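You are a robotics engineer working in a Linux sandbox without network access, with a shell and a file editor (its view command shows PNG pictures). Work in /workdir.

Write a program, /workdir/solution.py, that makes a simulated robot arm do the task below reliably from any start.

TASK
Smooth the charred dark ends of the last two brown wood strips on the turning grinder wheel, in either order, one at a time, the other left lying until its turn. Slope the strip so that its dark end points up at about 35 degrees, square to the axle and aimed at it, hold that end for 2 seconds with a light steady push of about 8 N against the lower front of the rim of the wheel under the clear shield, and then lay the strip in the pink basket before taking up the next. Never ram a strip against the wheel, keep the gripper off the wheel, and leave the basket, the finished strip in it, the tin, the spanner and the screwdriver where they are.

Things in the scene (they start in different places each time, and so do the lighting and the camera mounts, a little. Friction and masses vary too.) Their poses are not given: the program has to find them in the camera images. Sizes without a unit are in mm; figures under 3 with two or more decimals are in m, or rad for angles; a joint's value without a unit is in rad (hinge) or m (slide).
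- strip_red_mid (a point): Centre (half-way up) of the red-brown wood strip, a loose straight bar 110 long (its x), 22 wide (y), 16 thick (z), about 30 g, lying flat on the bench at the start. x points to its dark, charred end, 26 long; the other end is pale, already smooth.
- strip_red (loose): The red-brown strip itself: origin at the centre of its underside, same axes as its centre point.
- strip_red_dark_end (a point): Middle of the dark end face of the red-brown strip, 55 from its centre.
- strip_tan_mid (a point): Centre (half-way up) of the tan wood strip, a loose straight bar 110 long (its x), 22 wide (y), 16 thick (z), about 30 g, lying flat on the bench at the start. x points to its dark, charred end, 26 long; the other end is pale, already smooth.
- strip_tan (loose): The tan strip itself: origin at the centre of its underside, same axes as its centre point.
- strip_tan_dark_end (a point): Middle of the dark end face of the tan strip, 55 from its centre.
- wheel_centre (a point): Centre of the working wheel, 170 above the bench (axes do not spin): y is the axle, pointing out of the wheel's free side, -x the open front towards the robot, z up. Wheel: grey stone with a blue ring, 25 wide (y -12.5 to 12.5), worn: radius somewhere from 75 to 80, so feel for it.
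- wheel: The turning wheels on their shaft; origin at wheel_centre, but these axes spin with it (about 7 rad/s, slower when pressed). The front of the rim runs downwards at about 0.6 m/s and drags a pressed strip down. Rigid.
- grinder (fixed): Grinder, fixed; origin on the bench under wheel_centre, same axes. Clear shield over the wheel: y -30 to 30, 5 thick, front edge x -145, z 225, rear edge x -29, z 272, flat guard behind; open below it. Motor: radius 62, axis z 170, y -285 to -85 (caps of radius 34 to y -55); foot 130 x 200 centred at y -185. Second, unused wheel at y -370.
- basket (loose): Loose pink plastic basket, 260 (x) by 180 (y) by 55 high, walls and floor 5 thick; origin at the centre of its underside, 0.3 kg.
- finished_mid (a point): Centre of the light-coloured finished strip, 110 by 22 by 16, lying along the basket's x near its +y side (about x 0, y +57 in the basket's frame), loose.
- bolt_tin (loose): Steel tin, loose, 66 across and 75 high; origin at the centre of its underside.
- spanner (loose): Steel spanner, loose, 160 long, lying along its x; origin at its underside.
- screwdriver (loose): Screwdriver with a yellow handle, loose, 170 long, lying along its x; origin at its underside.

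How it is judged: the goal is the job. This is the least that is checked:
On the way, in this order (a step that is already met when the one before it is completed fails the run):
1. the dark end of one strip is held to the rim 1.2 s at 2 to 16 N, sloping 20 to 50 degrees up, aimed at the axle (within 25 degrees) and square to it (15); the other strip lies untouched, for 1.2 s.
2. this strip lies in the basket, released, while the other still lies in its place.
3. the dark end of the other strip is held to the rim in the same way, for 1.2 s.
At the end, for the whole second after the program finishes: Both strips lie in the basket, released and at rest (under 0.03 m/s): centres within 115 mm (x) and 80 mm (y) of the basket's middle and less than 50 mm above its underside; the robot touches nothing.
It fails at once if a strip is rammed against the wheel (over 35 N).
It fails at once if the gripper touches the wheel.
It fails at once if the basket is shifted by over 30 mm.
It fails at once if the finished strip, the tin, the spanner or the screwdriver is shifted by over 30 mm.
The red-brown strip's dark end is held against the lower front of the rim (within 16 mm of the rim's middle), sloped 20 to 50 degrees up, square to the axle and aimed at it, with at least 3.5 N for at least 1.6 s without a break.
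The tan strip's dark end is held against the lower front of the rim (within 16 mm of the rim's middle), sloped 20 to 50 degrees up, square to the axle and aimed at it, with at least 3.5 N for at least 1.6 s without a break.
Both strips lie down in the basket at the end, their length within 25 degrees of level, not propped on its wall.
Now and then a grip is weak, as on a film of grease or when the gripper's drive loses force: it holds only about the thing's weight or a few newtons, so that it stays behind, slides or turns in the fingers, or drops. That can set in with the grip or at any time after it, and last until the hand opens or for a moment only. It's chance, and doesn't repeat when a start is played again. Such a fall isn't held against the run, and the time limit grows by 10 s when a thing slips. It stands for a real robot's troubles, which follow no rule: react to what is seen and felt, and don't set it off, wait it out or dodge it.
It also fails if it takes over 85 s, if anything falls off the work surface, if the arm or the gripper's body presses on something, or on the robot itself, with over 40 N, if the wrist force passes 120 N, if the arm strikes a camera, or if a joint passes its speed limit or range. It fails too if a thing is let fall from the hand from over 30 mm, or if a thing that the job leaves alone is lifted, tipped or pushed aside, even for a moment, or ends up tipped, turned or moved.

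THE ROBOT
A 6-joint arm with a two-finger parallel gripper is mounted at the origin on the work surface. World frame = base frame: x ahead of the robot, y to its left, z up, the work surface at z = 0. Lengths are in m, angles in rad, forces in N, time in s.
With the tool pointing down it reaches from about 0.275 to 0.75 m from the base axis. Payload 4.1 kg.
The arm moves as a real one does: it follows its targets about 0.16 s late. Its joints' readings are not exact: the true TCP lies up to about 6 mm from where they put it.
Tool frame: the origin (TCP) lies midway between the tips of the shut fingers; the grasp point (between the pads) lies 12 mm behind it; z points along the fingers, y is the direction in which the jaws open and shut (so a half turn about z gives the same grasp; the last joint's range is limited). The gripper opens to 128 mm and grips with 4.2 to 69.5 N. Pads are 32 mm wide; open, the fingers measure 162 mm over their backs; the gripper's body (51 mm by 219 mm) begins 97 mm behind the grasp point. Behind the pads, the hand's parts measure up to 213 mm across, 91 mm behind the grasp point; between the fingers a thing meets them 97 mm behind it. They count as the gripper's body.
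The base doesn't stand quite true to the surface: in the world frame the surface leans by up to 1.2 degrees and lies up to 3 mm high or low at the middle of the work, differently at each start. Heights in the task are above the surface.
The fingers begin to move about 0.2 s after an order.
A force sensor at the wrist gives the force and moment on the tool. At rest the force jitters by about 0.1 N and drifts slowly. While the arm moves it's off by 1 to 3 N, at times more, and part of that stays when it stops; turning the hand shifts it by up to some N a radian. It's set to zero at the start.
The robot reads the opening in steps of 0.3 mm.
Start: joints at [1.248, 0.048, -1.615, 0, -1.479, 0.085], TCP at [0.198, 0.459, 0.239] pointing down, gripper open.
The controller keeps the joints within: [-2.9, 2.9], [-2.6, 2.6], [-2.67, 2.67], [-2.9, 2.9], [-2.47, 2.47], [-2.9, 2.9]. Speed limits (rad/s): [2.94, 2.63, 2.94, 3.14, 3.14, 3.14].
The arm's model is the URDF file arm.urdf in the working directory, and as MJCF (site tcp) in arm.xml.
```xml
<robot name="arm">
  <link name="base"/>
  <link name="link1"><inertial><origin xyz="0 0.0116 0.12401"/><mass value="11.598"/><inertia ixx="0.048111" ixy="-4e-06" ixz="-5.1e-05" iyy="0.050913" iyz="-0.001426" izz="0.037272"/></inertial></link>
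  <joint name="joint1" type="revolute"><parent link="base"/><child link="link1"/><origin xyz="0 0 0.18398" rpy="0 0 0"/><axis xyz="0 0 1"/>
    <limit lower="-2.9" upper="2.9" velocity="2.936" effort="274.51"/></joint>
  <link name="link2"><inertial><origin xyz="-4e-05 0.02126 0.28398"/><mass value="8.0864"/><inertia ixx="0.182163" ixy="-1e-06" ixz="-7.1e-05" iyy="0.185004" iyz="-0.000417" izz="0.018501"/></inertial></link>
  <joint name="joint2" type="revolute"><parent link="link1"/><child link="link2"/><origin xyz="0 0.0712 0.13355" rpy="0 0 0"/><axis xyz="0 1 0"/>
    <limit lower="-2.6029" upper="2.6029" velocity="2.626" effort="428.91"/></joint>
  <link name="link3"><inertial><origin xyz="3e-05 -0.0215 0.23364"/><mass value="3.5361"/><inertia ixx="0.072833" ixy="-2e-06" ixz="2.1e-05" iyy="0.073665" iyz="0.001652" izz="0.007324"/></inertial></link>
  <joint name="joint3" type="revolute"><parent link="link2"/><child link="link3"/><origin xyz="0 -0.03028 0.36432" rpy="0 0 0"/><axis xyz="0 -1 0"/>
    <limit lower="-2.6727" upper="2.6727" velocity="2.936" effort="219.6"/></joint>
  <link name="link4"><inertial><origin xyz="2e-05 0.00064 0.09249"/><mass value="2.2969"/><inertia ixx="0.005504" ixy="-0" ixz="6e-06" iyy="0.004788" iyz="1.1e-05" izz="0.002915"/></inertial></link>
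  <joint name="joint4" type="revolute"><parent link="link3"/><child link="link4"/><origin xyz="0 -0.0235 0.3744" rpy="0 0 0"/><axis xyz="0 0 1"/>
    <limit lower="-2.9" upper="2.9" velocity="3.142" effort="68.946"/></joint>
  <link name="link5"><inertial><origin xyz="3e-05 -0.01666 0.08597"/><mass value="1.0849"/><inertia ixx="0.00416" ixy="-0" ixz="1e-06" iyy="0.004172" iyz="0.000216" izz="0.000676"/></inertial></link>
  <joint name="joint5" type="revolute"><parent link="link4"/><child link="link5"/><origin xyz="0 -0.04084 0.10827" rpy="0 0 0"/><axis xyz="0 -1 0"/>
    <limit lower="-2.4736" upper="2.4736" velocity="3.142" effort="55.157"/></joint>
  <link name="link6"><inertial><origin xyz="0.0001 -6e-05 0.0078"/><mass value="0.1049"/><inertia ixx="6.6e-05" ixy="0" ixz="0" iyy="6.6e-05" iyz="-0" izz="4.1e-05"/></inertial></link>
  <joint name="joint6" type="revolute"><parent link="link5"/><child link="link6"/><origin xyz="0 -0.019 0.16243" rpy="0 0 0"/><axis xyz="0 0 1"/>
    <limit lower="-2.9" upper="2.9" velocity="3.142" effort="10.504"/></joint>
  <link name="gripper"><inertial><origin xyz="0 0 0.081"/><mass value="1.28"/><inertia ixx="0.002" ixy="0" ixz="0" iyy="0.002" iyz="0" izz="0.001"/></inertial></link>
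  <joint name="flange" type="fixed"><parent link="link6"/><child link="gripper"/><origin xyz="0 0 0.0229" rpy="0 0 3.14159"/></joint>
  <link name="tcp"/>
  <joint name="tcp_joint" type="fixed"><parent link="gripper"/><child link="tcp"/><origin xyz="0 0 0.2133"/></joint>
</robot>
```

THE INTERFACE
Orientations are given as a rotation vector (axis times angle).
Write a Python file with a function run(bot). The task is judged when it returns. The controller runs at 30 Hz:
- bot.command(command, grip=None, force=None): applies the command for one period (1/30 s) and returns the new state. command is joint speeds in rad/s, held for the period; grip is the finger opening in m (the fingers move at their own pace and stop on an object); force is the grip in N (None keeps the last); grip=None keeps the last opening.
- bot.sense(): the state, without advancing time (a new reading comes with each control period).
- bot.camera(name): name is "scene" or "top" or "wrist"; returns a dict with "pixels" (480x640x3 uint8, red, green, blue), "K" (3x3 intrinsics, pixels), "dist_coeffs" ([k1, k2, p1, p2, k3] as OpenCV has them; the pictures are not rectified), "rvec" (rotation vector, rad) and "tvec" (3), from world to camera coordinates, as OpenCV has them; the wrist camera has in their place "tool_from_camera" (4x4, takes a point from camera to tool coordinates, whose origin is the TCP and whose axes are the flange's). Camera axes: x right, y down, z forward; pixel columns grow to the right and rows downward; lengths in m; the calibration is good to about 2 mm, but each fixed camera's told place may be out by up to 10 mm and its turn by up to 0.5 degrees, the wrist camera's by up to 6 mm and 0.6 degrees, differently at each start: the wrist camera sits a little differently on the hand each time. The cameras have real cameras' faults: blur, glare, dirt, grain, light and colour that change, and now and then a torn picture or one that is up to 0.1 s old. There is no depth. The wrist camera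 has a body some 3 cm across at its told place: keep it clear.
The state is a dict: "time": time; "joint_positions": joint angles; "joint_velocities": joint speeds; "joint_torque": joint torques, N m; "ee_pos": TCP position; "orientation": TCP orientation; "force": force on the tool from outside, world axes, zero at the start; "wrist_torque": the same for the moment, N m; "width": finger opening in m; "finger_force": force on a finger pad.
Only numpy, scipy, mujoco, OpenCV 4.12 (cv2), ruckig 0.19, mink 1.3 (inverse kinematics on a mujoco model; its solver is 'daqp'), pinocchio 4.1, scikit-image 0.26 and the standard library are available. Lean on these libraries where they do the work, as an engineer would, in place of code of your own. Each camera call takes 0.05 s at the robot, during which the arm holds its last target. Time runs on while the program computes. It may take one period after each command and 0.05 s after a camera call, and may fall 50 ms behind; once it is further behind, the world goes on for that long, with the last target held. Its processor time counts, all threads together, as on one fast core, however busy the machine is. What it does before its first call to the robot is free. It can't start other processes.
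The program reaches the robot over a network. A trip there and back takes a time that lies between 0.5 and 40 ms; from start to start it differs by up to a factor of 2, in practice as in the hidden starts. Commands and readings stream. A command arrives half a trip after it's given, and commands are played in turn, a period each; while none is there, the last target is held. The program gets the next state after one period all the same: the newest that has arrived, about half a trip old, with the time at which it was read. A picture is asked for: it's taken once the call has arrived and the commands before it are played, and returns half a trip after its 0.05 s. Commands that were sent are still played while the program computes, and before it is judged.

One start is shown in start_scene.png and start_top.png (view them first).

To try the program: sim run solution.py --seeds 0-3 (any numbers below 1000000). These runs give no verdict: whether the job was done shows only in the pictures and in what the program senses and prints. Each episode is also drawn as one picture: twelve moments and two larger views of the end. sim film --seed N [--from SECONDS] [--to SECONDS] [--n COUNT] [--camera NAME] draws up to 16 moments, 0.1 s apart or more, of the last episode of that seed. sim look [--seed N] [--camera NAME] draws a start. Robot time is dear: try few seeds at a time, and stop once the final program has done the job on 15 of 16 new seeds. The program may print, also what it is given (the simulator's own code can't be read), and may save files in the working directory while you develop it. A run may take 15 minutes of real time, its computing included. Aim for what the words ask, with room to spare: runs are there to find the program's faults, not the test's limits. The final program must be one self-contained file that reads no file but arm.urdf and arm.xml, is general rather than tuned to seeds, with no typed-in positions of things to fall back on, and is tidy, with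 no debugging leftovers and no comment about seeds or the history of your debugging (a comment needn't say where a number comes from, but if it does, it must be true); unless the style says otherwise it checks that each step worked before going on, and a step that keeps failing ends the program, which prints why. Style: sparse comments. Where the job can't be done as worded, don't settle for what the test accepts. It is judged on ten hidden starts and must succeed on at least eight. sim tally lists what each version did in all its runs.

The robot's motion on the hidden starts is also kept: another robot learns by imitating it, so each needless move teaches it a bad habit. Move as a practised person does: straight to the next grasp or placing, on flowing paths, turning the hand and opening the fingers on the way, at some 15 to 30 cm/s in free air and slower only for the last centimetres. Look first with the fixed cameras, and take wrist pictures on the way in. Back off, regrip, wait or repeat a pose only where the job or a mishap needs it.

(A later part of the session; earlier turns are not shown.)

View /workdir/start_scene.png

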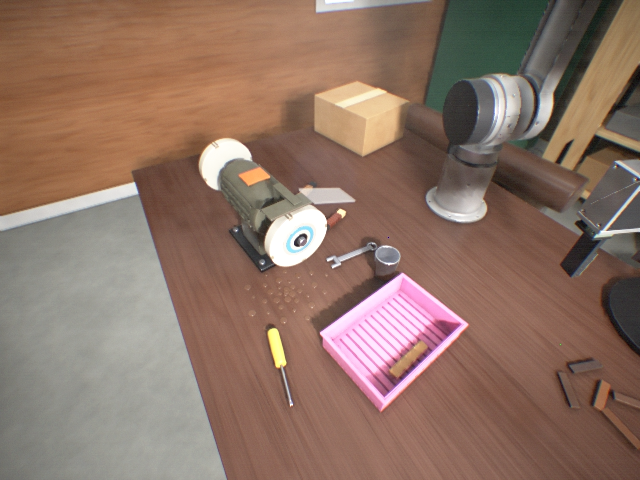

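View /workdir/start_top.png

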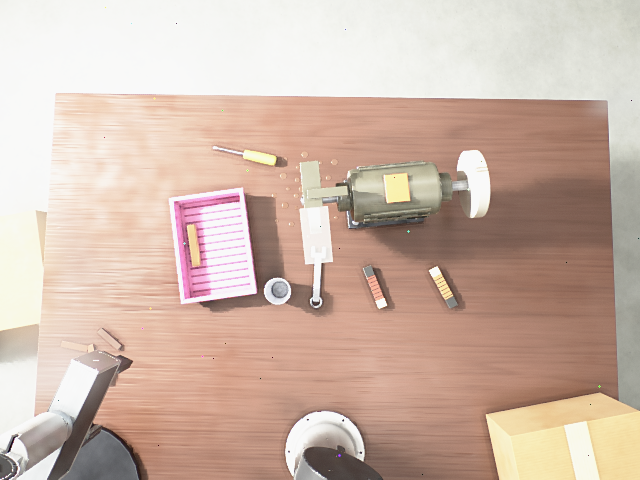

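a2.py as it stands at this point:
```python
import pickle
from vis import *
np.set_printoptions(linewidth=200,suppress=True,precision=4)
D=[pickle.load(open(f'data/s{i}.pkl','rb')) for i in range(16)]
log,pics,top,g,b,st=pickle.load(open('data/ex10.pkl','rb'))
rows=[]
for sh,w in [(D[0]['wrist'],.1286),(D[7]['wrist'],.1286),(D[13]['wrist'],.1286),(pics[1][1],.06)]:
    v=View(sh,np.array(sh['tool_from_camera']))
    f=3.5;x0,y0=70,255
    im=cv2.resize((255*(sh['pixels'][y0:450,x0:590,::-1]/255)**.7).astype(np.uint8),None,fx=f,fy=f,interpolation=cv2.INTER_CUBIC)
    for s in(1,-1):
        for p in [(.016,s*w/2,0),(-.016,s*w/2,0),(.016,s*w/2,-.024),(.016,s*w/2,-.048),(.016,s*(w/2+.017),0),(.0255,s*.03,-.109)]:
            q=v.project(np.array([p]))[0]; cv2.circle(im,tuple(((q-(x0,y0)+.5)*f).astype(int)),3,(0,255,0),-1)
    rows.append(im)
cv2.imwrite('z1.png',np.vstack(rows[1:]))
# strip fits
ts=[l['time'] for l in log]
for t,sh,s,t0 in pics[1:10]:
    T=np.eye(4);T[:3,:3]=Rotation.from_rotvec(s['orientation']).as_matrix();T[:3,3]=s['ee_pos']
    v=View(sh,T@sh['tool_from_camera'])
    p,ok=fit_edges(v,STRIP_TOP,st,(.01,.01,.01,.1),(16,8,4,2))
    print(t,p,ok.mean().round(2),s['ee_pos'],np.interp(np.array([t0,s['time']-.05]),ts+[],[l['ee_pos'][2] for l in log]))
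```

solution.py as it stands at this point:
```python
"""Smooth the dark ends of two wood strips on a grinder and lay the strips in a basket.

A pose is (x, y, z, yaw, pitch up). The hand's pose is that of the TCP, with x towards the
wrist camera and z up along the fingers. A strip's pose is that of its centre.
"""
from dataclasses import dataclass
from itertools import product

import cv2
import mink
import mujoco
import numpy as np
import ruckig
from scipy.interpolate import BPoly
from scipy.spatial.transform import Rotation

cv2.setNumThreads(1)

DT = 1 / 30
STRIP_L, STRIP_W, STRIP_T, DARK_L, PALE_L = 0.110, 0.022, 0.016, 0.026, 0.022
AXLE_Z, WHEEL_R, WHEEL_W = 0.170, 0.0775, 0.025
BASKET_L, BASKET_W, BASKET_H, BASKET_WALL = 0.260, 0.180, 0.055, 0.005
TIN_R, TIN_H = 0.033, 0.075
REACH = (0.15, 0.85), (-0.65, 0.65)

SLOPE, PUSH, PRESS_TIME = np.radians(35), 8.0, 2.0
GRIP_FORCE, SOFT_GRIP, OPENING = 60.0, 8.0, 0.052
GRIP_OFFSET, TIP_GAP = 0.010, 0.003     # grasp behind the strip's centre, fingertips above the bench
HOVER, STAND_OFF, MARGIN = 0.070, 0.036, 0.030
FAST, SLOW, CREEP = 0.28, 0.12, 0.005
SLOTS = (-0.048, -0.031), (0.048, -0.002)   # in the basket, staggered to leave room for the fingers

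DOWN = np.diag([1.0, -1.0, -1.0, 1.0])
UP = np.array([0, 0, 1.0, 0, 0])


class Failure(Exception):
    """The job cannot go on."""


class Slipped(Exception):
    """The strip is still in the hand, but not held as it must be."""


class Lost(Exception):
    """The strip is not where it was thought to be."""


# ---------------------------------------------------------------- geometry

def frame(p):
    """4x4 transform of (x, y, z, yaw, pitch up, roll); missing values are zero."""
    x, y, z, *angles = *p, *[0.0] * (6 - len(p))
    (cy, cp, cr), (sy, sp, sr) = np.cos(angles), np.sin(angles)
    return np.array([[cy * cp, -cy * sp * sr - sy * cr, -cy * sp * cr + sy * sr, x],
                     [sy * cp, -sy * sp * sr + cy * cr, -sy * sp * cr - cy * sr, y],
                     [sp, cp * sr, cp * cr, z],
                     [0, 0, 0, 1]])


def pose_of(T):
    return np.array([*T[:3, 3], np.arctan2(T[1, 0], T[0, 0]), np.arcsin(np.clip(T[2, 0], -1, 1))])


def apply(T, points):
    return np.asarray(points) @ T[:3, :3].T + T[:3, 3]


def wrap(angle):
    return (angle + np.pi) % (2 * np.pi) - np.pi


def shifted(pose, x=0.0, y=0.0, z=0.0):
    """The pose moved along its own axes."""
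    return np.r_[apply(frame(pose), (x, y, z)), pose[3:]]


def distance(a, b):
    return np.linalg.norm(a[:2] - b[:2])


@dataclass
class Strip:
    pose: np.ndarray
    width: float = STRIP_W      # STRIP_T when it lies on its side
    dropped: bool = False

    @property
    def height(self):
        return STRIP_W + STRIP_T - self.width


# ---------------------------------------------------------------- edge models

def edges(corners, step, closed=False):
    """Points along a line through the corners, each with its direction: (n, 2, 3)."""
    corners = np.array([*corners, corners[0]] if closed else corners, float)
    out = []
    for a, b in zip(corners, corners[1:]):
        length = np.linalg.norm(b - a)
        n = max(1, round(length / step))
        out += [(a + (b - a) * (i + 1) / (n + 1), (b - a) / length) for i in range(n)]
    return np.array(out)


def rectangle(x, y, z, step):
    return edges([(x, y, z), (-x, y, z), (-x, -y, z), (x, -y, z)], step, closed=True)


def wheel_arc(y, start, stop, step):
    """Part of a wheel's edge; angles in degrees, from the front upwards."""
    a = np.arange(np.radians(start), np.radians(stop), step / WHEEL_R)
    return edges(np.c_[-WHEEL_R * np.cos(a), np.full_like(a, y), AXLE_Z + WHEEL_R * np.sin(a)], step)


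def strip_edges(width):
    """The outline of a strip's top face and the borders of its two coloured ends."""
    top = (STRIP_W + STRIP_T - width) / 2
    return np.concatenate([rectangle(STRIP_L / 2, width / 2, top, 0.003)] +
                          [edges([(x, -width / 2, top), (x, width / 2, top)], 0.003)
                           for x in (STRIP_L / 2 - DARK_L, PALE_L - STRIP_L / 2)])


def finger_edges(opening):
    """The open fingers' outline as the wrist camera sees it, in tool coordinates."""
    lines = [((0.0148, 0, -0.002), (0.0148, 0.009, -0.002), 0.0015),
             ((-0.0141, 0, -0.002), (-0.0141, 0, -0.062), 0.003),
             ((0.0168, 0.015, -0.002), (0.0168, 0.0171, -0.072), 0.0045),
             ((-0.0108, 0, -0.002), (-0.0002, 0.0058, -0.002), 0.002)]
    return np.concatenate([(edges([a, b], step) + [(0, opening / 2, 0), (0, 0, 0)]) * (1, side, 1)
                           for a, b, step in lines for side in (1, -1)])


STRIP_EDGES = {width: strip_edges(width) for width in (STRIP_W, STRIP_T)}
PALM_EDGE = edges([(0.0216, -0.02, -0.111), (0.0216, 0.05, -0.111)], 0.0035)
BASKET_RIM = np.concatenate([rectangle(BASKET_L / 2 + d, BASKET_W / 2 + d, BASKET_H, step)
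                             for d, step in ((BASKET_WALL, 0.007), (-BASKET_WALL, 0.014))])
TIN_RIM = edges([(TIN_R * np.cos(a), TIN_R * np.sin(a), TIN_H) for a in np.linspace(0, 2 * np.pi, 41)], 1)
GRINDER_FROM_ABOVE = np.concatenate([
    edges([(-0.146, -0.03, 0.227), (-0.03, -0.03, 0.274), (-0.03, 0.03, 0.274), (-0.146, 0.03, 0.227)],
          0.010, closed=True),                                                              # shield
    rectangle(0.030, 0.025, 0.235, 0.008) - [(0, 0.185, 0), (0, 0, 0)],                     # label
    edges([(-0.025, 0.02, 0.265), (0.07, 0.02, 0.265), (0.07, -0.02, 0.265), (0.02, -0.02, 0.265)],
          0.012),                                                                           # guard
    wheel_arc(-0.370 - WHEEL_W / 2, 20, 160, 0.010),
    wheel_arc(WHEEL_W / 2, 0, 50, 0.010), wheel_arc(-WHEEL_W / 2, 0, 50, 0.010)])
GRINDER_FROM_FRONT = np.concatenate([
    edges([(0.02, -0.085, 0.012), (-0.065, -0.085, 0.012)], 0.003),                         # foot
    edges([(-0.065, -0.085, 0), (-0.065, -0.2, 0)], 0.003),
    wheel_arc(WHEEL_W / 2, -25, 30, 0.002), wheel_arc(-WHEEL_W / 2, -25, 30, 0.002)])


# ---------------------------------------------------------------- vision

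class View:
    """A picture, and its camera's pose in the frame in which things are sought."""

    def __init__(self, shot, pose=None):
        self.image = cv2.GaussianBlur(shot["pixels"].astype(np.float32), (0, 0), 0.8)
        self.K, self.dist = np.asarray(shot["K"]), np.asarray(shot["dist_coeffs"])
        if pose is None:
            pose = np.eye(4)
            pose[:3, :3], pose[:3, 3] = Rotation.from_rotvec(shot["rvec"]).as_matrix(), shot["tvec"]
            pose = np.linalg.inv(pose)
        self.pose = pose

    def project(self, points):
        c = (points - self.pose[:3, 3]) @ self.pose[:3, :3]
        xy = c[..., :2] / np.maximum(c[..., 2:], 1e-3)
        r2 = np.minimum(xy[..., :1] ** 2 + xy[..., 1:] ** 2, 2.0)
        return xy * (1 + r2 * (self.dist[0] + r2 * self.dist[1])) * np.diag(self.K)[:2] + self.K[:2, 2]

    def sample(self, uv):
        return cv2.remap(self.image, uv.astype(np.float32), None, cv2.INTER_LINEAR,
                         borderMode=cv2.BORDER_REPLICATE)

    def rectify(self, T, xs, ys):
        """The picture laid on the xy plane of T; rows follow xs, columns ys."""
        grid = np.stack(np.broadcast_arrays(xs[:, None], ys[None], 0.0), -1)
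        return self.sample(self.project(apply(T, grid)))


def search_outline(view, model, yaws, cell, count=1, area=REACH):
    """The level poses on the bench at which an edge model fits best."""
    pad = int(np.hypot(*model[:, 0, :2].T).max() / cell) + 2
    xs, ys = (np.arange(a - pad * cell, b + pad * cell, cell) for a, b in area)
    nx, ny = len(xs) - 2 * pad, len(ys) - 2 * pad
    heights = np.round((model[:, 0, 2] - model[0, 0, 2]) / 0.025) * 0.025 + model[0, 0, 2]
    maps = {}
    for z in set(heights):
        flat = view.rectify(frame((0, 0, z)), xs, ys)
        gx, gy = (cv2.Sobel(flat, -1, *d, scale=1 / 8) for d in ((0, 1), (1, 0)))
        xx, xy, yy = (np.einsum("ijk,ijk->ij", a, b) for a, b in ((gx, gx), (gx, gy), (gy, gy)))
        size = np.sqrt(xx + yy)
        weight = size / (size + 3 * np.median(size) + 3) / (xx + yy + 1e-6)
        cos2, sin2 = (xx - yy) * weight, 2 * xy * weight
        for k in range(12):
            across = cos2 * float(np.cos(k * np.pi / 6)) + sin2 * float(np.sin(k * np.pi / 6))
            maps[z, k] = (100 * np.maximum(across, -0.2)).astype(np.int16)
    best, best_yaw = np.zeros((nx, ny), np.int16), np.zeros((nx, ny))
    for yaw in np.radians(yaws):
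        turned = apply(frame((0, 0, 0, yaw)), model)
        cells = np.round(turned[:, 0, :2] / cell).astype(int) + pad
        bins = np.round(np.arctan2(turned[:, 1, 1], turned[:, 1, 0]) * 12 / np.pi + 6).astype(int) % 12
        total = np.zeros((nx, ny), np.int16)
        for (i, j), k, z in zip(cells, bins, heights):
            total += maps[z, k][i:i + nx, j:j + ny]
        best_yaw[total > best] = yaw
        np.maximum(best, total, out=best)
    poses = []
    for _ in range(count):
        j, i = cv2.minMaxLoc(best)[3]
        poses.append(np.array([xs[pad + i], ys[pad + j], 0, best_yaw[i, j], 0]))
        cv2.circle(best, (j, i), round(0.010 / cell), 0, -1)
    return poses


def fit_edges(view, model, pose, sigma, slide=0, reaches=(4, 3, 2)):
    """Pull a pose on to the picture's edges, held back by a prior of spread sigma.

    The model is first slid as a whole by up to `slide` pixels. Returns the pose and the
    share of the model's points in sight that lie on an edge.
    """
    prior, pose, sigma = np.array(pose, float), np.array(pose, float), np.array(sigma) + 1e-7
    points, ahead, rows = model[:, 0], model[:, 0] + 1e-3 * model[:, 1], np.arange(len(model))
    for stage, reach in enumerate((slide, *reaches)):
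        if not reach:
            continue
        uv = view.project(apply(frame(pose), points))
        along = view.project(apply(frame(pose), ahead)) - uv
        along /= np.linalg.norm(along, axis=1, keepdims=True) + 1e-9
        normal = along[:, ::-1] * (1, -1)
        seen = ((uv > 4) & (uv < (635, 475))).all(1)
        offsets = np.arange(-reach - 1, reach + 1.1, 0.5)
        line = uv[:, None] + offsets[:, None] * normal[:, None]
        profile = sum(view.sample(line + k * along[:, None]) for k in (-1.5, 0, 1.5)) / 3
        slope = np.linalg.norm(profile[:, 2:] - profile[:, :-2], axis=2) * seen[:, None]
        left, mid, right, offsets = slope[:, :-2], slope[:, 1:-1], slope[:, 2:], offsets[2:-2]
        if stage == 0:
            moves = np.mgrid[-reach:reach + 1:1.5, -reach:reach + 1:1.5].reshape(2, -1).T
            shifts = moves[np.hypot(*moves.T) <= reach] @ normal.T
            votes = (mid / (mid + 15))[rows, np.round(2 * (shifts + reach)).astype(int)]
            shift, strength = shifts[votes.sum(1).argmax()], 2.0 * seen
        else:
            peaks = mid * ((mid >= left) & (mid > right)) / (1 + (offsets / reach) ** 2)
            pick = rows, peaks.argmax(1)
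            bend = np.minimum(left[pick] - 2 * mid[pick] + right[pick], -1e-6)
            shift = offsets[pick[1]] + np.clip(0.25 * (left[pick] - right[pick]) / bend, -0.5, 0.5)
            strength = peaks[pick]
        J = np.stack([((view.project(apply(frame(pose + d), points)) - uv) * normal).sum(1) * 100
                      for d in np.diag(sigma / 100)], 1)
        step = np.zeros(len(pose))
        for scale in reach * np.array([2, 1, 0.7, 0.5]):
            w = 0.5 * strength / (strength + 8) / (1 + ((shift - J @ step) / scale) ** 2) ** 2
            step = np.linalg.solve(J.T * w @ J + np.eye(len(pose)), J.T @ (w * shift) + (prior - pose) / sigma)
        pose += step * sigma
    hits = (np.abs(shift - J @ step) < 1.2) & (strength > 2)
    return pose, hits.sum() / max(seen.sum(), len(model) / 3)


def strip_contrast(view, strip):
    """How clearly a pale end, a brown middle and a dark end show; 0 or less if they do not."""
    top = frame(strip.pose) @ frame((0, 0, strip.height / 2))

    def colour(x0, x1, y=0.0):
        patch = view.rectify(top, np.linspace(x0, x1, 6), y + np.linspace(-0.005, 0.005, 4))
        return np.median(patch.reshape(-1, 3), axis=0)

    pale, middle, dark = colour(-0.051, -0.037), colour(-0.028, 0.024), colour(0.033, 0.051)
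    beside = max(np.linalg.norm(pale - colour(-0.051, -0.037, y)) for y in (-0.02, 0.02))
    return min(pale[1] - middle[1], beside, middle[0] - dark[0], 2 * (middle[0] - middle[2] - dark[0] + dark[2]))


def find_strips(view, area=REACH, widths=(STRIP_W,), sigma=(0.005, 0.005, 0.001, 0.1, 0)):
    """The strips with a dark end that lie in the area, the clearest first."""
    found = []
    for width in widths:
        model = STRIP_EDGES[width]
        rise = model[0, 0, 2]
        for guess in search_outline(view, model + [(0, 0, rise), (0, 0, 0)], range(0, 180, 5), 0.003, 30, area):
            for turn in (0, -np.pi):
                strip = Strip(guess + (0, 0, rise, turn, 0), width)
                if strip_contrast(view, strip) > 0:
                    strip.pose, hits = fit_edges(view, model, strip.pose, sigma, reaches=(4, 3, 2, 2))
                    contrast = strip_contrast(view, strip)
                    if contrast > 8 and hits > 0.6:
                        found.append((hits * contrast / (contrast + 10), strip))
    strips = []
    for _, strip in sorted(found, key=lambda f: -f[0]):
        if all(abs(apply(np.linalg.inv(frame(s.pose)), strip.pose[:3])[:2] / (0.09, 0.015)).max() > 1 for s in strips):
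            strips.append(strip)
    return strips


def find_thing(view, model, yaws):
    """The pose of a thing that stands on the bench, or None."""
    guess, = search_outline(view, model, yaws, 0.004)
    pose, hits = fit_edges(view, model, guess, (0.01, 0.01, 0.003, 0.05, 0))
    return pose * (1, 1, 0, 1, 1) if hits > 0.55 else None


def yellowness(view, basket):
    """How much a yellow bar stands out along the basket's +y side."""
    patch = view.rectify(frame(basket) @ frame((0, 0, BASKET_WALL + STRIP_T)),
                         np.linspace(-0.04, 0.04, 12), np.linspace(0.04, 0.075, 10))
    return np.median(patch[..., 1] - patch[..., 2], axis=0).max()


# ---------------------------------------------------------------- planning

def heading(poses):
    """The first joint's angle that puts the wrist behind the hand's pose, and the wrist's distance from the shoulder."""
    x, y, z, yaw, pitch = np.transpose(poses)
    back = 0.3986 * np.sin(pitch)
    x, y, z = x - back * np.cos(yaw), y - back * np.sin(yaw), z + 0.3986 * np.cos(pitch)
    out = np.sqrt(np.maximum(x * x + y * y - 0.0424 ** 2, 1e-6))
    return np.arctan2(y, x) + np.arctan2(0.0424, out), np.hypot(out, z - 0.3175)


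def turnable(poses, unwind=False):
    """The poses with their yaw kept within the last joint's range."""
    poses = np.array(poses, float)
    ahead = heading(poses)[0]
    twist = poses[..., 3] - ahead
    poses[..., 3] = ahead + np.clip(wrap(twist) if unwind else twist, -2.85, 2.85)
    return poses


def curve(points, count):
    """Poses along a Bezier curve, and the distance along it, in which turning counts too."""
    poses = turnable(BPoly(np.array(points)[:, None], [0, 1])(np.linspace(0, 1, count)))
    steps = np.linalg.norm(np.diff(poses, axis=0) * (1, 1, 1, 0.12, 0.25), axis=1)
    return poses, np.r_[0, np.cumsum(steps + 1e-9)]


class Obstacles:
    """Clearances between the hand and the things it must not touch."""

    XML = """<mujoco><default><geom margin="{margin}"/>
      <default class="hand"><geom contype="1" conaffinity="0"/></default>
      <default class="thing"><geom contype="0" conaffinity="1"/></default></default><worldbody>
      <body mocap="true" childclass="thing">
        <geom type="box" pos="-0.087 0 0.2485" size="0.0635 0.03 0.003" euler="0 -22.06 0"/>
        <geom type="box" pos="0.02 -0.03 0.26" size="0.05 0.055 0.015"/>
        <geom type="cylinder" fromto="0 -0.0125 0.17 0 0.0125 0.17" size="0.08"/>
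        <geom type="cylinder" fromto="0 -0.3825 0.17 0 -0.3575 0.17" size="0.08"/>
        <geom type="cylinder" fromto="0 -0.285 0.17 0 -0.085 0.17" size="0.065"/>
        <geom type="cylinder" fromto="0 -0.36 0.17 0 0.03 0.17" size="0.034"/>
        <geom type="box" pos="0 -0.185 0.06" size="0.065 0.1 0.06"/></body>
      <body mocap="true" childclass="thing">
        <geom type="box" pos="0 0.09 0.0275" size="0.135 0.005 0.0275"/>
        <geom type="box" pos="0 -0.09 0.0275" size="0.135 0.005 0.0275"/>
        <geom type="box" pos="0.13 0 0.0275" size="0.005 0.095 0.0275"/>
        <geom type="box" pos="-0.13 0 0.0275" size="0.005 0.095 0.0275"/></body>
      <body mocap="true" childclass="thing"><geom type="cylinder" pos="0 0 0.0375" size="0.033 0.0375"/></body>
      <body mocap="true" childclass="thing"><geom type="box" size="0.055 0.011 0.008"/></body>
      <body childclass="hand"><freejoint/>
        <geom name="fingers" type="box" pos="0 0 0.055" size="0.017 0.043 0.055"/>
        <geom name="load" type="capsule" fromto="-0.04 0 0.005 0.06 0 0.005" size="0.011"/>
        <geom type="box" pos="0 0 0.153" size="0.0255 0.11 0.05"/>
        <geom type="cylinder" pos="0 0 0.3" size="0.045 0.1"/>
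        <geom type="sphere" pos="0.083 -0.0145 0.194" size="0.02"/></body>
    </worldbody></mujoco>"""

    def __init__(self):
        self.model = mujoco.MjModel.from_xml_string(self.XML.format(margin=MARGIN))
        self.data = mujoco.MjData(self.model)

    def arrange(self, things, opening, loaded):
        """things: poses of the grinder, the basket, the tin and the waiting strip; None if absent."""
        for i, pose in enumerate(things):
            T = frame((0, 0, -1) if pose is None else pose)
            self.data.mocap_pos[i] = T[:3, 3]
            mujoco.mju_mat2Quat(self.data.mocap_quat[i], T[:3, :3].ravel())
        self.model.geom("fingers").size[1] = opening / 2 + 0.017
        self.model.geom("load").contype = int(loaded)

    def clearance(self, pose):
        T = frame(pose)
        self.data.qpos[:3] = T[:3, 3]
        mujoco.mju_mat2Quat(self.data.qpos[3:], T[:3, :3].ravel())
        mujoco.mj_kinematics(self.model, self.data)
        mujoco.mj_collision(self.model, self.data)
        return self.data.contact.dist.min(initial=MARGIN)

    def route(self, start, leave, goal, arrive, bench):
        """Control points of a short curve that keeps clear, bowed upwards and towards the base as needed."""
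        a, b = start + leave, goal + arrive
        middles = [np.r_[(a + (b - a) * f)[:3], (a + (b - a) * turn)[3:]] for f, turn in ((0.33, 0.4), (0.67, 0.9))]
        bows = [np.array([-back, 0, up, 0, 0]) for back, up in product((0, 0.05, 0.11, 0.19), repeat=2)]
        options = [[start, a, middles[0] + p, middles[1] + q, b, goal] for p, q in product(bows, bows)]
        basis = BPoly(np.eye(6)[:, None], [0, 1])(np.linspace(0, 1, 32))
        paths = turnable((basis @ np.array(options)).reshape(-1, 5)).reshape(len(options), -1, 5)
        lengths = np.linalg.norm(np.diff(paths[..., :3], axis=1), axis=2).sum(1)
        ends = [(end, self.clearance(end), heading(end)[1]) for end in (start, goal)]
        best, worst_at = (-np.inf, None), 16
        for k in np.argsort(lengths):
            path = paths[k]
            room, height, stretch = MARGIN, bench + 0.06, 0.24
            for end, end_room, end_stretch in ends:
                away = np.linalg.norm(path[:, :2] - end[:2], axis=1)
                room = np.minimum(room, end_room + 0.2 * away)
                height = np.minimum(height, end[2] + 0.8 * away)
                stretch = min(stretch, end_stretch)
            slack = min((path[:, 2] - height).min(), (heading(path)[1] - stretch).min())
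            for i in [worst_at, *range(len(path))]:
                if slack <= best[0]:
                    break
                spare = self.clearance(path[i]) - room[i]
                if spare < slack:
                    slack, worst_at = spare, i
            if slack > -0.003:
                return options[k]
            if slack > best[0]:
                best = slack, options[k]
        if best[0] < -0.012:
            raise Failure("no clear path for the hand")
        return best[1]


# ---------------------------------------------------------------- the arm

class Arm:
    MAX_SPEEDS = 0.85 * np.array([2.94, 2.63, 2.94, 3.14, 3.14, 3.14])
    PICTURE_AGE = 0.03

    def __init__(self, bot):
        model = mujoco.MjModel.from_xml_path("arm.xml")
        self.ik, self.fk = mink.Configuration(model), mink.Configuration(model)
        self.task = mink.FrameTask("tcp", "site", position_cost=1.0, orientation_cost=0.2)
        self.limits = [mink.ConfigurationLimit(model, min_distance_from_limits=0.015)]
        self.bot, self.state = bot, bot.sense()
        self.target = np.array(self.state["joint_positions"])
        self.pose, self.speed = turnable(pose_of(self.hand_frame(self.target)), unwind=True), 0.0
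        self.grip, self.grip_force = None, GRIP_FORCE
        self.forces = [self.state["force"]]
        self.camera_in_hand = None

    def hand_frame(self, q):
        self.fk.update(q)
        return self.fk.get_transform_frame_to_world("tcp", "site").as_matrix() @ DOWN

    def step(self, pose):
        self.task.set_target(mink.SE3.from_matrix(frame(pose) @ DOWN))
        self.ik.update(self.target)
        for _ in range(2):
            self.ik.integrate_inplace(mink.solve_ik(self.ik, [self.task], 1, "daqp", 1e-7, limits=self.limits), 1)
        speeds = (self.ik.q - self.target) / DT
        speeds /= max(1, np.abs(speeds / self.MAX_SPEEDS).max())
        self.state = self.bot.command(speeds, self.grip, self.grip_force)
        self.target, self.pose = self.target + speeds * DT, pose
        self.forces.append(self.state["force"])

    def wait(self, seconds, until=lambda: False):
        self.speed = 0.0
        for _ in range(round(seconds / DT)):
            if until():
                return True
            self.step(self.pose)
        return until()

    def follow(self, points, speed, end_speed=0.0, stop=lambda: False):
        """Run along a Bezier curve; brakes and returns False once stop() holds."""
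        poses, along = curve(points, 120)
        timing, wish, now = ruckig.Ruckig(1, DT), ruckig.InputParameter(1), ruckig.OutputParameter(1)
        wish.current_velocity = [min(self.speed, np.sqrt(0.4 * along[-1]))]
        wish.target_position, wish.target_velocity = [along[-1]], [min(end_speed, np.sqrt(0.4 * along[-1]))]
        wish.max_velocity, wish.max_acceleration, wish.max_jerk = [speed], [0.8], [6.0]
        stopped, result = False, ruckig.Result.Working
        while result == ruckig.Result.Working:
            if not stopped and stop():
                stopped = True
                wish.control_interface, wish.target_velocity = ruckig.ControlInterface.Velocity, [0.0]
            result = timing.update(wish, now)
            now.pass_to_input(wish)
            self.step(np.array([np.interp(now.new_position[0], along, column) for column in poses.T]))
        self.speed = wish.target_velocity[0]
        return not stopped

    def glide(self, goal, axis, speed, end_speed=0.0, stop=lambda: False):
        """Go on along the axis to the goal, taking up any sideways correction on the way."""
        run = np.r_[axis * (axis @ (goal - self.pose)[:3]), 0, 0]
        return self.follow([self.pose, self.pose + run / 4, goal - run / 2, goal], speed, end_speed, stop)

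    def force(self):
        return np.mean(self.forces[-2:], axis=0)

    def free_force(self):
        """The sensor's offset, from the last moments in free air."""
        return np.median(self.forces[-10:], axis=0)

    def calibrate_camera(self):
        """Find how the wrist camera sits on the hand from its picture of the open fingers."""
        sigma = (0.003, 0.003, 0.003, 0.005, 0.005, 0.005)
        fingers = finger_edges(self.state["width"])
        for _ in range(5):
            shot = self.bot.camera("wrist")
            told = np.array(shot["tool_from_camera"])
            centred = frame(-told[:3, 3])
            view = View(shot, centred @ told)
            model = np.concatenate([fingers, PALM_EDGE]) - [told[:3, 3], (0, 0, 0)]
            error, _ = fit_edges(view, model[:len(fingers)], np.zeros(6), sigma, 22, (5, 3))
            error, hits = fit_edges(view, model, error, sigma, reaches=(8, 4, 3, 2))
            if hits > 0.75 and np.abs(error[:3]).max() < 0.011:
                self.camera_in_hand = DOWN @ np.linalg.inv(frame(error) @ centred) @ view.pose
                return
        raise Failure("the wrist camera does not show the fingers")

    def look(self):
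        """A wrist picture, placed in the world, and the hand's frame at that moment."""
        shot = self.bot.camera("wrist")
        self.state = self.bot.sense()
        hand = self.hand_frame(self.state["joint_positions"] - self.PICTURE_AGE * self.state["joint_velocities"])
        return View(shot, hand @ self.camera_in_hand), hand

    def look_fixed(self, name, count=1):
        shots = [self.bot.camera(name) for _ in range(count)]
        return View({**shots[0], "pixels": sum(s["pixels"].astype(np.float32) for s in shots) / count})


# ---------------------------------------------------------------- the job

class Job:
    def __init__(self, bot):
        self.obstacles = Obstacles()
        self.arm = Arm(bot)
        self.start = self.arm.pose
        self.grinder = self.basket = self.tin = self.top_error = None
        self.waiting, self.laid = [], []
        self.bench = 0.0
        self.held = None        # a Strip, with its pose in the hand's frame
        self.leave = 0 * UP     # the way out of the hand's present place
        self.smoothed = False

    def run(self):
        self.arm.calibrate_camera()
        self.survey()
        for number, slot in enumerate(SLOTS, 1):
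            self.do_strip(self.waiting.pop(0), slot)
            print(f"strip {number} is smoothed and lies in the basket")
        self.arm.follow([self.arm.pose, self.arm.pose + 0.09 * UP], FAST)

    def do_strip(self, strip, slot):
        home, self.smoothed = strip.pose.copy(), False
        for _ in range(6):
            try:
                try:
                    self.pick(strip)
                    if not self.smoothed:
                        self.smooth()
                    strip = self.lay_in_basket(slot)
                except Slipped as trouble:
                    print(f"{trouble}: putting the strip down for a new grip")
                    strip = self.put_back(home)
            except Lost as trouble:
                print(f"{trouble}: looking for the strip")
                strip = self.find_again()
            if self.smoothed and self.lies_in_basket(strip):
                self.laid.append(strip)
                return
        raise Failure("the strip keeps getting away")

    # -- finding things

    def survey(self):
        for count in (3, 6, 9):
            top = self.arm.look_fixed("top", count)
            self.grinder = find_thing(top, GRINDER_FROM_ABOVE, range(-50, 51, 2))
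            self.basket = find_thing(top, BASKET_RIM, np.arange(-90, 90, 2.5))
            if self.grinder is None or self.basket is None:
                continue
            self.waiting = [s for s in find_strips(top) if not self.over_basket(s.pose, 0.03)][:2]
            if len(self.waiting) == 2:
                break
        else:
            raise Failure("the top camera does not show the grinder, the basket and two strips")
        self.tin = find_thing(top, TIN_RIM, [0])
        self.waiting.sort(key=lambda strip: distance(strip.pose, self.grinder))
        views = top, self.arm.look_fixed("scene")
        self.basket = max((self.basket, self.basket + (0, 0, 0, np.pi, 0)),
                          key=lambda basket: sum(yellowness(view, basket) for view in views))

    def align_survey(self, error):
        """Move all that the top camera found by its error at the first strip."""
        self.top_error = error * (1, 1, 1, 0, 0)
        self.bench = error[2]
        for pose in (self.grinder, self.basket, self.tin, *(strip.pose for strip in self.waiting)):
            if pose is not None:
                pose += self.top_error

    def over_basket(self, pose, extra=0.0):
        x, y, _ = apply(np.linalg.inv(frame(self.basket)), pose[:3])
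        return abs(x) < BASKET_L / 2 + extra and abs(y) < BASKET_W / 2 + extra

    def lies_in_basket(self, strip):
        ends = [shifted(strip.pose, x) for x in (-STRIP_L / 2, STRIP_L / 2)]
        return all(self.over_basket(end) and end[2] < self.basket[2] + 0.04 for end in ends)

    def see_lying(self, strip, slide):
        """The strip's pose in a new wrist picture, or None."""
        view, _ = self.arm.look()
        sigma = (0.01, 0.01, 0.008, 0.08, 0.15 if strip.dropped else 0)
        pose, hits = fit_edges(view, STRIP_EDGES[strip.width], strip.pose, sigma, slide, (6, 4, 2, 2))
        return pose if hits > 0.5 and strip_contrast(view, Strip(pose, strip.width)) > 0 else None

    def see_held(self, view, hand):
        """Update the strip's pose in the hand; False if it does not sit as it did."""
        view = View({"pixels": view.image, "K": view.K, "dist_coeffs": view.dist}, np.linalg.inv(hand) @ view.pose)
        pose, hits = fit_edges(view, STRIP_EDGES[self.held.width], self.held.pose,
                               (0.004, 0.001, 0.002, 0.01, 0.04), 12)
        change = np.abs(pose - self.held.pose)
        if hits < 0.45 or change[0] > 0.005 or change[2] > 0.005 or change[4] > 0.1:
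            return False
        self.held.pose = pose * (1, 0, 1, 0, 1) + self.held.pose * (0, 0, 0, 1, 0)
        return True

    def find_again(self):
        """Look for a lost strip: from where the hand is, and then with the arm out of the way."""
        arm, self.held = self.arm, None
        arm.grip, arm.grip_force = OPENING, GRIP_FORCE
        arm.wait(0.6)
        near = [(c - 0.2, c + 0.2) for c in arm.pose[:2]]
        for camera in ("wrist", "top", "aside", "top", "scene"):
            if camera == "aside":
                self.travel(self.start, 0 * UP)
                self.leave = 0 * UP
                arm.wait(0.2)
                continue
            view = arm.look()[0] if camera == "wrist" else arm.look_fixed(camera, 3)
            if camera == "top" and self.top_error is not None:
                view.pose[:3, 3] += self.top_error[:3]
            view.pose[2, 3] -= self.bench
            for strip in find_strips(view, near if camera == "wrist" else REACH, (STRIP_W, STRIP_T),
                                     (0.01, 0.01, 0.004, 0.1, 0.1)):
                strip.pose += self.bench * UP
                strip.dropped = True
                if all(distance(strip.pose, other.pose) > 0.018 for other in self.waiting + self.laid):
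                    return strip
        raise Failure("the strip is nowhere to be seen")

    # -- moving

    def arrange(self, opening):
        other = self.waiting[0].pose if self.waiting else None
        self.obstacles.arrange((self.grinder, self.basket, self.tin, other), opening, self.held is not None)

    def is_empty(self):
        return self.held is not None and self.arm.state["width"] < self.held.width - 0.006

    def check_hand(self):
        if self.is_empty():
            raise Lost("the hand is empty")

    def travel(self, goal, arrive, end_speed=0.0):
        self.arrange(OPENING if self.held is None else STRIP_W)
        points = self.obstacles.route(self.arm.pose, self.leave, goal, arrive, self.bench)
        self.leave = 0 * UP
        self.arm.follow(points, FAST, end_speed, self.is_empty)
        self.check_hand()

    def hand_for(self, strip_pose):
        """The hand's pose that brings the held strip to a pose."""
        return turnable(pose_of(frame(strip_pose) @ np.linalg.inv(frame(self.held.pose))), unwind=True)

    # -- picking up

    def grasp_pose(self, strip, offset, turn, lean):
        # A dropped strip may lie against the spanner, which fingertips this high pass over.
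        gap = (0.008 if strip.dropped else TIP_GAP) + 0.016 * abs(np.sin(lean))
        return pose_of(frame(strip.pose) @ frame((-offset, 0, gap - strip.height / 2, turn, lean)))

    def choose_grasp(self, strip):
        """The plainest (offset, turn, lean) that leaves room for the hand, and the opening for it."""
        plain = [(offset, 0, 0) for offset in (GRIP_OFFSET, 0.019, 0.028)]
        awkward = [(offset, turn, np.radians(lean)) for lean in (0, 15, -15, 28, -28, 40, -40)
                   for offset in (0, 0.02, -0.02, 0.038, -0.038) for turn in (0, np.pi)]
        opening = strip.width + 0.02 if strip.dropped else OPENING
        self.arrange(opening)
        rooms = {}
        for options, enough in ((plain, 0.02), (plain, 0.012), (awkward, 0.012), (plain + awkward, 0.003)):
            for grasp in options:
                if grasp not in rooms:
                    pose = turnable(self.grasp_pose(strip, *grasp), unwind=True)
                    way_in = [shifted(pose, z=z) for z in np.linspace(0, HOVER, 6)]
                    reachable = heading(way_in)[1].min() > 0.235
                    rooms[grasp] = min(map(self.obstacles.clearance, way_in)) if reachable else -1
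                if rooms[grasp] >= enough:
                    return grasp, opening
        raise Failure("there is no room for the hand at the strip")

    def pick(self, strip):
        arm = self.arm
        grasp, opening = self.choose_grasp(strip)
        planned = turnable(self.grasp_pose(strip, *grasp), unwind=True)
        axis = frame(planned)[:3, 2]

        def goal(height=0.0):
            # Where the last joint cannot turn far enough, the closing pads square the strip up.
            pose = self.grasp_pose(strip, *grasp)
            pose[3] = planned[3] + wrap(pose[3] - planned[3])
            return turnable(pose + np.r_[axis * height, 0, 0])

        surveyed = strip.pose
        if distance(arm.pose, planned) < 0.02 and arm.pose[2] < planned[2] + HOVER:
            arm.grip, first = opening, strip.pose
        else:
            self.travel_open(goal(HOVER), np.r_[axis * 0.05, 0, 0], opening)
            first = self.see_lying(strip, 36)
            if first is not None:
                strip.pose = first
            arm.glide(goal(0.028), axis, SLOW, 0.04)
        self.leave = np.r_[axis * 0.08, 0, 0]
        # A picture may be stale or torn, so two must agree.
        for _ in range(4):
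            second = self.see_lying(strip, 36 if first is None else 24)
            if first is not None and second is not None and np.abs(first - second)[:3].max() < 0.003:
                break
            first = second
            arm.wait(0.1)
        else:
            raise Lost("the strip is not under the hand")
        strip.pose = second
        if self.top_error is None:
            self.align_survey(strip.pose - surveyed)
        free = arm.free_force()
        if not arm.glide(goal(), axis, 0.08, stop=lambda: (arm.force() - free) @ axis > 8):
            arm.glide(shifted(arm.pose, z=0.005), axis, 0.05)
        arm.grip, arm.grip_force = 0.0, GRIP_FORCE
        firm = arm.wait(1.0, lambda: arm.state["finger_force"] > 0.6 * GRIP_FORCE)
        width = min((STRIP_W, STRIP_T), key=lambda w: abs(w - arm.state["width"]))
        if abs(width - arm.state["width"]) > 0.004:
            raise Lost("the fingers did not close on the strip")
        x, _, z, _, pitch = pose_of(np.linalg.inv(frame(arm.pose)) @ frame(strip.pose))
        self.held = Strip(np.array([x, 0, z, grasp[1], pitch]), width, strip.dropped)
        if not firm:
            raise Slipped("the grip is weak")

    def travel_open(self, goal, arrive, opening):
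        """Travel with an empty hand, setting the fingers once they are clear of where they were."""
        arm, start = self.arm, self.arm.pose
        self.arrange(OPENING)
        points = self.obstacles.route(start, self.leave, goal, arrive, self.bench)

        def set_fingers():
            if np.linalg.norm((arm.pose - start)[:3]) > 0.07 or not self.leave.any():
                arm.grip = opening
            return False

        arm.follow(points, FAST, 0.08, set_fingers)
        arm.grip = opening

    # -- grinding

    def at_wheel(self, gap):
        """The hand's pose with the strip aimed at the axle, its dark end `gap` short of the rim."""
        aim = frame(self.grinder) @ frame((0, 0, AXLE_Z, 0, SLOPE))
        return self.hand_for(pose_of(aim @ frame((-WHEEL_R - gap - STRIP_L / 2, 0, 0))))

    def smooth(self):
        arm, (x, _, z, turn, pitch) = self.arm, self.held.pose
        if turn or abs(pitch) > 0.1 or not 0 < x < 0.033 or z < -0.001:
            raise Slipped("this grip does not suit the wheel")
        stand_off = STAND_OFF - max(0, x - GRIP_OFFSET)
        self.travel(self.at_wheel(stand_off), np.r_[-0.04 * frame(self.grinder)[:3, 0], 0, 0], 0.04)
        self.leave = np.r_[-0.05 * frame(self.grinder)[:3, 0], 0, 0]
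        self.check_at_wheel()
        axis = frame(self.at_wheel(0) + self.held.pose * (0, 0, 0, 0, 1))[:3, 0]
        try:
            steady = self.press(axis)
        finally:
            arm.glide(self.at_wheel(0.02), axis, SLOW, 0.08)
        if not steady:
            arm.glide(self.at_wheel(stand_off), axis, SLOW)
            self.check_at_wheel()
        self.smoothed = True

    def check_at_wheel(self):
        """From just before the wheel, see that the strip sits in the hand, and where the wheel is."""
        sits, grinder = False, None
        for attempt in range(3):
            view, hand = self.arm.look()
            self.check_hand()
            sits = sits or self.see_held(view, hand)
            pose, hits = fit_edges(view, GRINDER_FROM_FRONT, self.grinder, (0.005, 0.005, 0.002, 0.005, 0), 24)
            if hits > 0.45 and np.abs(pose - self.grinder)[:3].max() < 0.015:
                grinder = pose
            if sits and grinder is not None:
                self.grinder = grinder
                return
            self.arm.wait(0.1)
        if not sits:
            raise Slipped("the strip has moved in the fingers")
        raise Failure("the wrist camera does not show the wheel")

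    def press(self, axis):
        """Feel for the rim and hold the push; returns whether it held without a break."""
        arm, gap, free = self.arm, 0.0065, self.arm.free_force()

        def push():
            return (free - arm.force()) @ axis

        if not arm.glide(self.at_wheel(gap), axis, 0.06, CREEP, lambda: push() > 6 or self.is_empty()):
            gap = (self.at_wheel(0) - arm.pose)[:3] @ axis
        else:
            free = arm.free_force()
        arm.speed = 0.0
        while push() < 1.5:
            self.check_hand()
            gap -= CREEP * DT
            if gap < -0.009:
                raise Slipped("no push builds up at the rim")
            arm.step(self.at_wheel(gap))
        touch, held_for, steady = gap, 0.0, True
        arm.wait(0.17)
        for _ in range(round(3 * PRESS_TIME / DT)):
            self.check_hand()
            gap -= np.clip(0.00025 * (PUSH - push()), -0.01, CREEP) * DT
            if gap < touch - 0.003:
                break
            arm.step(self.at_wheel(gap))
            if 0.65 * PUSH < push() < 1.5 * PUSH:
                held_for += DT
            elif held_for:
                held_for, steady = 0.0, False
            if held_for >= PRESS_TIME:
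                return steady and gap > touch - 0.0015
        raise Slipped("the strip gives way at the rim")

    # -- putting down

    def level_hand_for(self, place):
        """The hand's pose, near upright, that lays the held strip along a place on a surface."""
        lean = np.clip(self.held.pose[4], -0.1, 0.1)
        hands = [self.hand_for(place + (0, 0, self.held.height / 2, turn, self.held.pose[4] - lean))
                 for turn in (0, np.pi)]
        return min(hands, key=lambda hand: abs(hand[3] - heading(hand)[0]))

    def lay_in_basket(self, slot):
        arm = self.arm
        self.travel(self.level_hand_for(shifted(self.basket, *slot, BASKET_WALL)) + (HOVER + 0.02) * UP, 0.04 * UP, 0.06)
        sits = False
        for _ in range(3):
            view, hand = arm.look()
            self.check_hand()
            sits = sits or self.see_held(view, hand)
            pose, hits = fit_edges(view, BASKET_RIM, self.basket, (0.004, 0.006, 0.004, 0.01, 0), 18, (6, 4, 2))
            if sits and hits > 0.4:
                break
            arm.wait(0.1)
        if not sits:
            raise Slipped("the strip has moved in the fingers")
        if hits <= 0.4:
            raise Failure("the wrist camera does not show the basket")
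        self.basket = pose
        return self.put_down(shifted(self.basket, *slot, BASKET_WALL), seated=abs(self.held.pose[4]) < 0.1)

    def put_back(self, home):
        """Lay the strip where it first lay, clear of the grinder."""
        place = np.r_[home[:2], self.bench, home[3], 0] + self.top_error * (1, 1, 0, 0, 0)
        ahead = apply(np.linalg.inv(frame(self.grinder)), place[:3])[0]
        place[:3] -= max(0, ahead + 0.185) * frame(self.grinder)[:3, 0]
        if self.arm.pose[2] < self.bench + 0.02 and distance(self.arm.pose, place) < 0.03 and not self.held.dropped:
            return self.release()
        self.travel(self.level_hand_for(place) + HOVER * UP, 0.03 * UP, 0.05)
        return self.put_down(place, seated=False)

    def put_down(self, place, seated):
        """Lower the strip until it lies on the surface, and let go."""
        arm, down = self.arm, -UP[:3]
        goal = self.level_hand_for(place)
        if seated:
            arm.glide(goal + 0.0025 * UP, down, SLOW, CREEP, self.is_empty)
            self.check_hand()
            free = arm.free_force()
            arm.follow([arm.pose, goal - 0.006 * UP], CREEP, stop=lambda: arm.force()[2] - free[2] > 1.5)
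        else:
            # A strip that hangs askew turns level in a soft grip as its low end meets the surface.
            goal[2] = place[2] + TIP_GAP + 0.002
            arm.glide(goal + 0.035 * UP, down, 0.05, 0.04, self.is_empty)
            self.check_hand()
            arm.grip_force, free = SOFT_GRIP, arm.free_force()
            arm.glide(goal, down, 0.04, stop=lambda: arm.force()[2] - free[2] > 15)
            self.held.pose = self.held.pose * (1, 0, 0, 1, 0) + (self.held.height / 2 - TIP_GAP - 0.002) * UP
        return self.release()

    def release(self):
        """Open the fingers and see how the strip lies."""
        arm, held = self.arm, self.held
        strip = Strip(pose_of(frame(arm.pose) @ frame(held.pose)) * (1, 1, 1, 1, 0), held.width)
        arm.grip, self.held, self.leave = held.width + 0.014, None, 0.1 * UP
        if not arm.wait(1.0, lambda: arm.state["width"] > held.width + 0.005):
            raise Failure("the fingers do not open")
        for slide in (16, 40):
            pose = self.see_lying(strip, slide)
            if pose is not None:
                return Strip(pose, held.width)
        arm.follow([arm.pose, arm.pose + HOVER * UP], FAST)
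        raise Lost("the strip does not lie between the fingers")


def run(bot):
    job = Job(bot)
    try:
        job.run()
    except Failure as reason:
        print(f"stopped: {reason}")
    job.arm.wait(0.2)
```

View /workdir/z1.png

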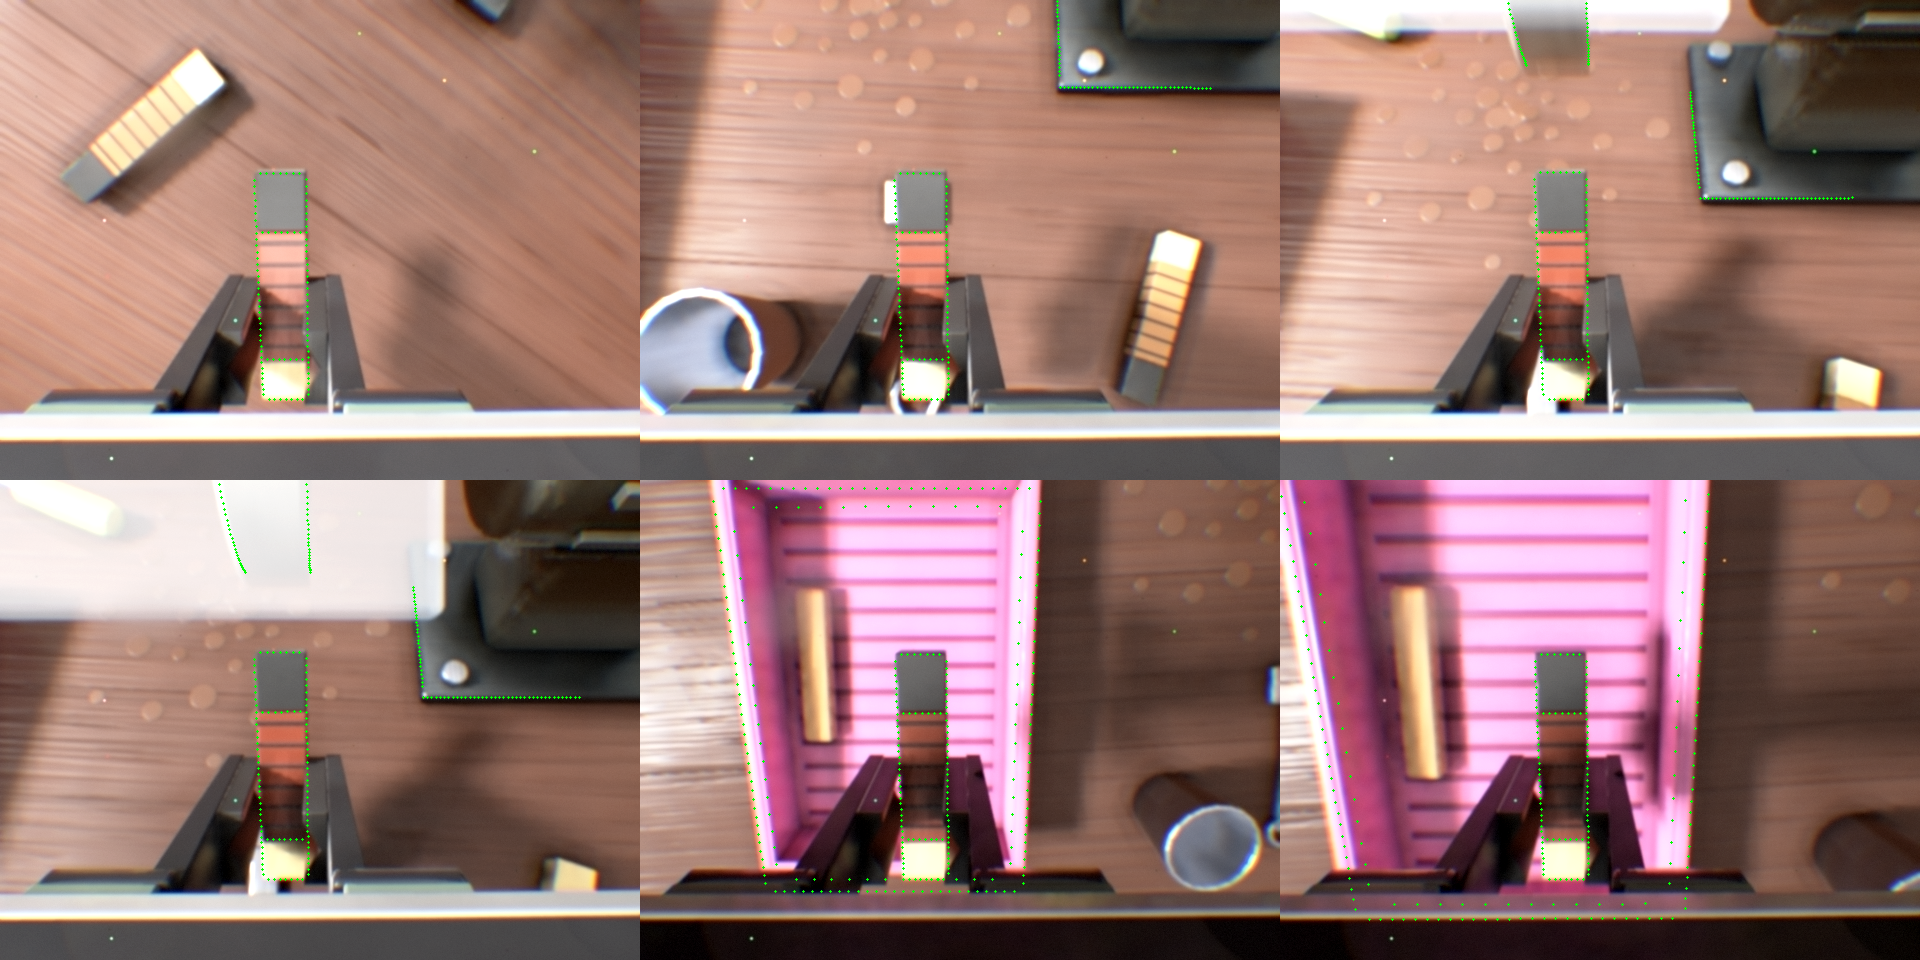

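```bash
cd /workdir; python - <<'E'
s=open('solution.py').read()
def rep(a,b,n=1):
    global s
    assert s.count(a)>=1,a
    s=s.replace(a,b)
rep('''    edges([(0.02, -0.085, 0.012), (-0.065, -0.085, 0.012)], 0.003),                         # foot
    edges([(-0.065, -0.085, 0), (-0.065, -0.2, 0)], 0.003),
''','''    edges([(0.02, -0.085, 0), (-0.065, -0.085, 0), (-0.065, -0.2, 0)], 0.003),              # foot
''')
rep('size="0.065"/>','size="0.063"/>')
rep('''    def __init__(self, shot, pose=None):
        self.image''','''    def __init__(self, shot, pose=None, last_row=475):
        self.image''')
rep("        self.pose = pose\n\n    def project","        self.pose, self.limit = pose, (635, last_row)\n\n    def project")
rep("(uv < (635, 475))","(uv < view.limit)")
rep('''        return View(shot, hand @ self.camera_in_hand), hand''','''        return View(shot, hand @ self.camera_in_hand, self.palm_row - 5), hand''')
rep('''                return
        raise Failure("the wrist camera does not show the fingers")''','''                self.palm_row = view.project(apply(frame(error), model[len(fingers):, 0]))[:, 1].min()
                return
        raise Failure("the wrist camera does not show the fingers")''')
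rep("self.camera_in_hand = None","self.camera_in_hand = self.palm_row = None")
rep('''        view = View({"pixels": view.image, "K": view.K, "dist_coeffs": view.dist}, np.linalg.inv(hand) @ view.pose)
''','''        view = copy(view)
        view.pose = self.arm.camera_in_hand
''')
rep("def see_held(self, view, hand)","def see_held(self, view)")
rep("self.see_held(view, hand)","self.see_held(view)")
rep("view, hand = self.arm.look()","view = self.arm.look()");rep("view, hand = arm.look()","view = arm.look()");rep("view, _ = self.arm.look()","view = self.arm.look()");rep("arm.look()[0]","arm.look()")
rep("self.palm_row - 5), hand","self.palm_row - 5)")
rep("placed in the world, and the hand's frame at that moment","placed in the world")
rep("from dataclasses","from copy import copy\nfrom dataclasses")
rep("SLOTS = (-0.048, -0.031), (0.048, -0.002) ","SLOTS = (0.048, -0.002), (-0.048, -0.031) ")
open('solution.py','w').write(s)
E
cat > a5.py <<'E'
import pickle,time
from solution import *
np.set_printoptions(linewidth=200,suppress=True,precision=4)
class Bot:
    def __init__(s,d): s.d=d; s.n=0
    def sense(s): return s.d['s']
    def camera(s,n): return s.d[n]
j=Job(Bot(pickle.load(open(f'data/s10.pkl','rb'))));j.arm.calibrate_camera();j.survey()
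log,pics,top,g,b,st=pickle.load(open('data/ex10.pkl','rb'))
for tg,sh,s,t0 in pics:
    if tg not in('via','s35','s22','contact'):continue
    H=j.arm.hand_frame(s['joint_positions']);v=View(sh,H@j.arm.camera_in_hand)
    p,h=fit_edges(v,GRINDER_FROM_FRONT,j.grinder+(.005,-.005,.005,0,0),(.005,.005,.002,.005,0),24);print(tg,p,h)
rng=np.random.default_rng(0);R=[]
j.waiting=[]
for k in range(1000):
    j.grinder=np.array([rng.uniform(.61,.65),rng.uniform(.01,.07),0,rng.uniform(0,.34),0]);j.arrange(OPENING)
    st=Strip(np.array([rng.uniform(.41,.46),rng.choice([-.13,-.28])+rng.uniform(-.02,.02),.008,rng.uniform(-.87,.87)+np.pi*(k%2),0]))
    r=[]
    for sk in(0,.2,-.2):
      for o in(.01,0,.019,.028):
        p=turnable(j.grasp_pose(st,o,0,0)+(0,0,0,sk,0),True)
        r.append(min(j.obstacles.clearance(shifted(p,z=z)) for z in np.linspace(0,.03,4)))
    R.append(r)
R=np.array(R)
for n in(1,4,12):print(n,[(R[:,:n].max(1)<t).mean() for t in(.02,.012,.008,.004,0)])
E
OMP_NUM_THREADS=1 python a5.py
```

```text
via [ 0.6594  0.0009  0.0052  0.0445 -0.    ] 0.9666666666666667
s35 [ 0.6601  0.0051  0.0033  0.0461 -0.    ] 0.8958333333333334
s22 [0.6533 0.0024 0.0053 0.0467 0.    ] 0.6637931034482759
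contact [ 0.6569 -0.004   0.0057  0.0477  0.    ] 0.3142857142857143
1 [np.float64(0.175), np.float64(0.123), np.float64(0.113), np.float64(0.104), np.float64(0.103)]
4 [np.float64(0.108), np.float64(0.075), np.float64(0.058), np.float64(0.046), np.float64(0.04)]
12 [np.float64(0.058), np.float64(0.037), np.float64(0.023), np.float64(0.016), np.float64(0.012)]
```

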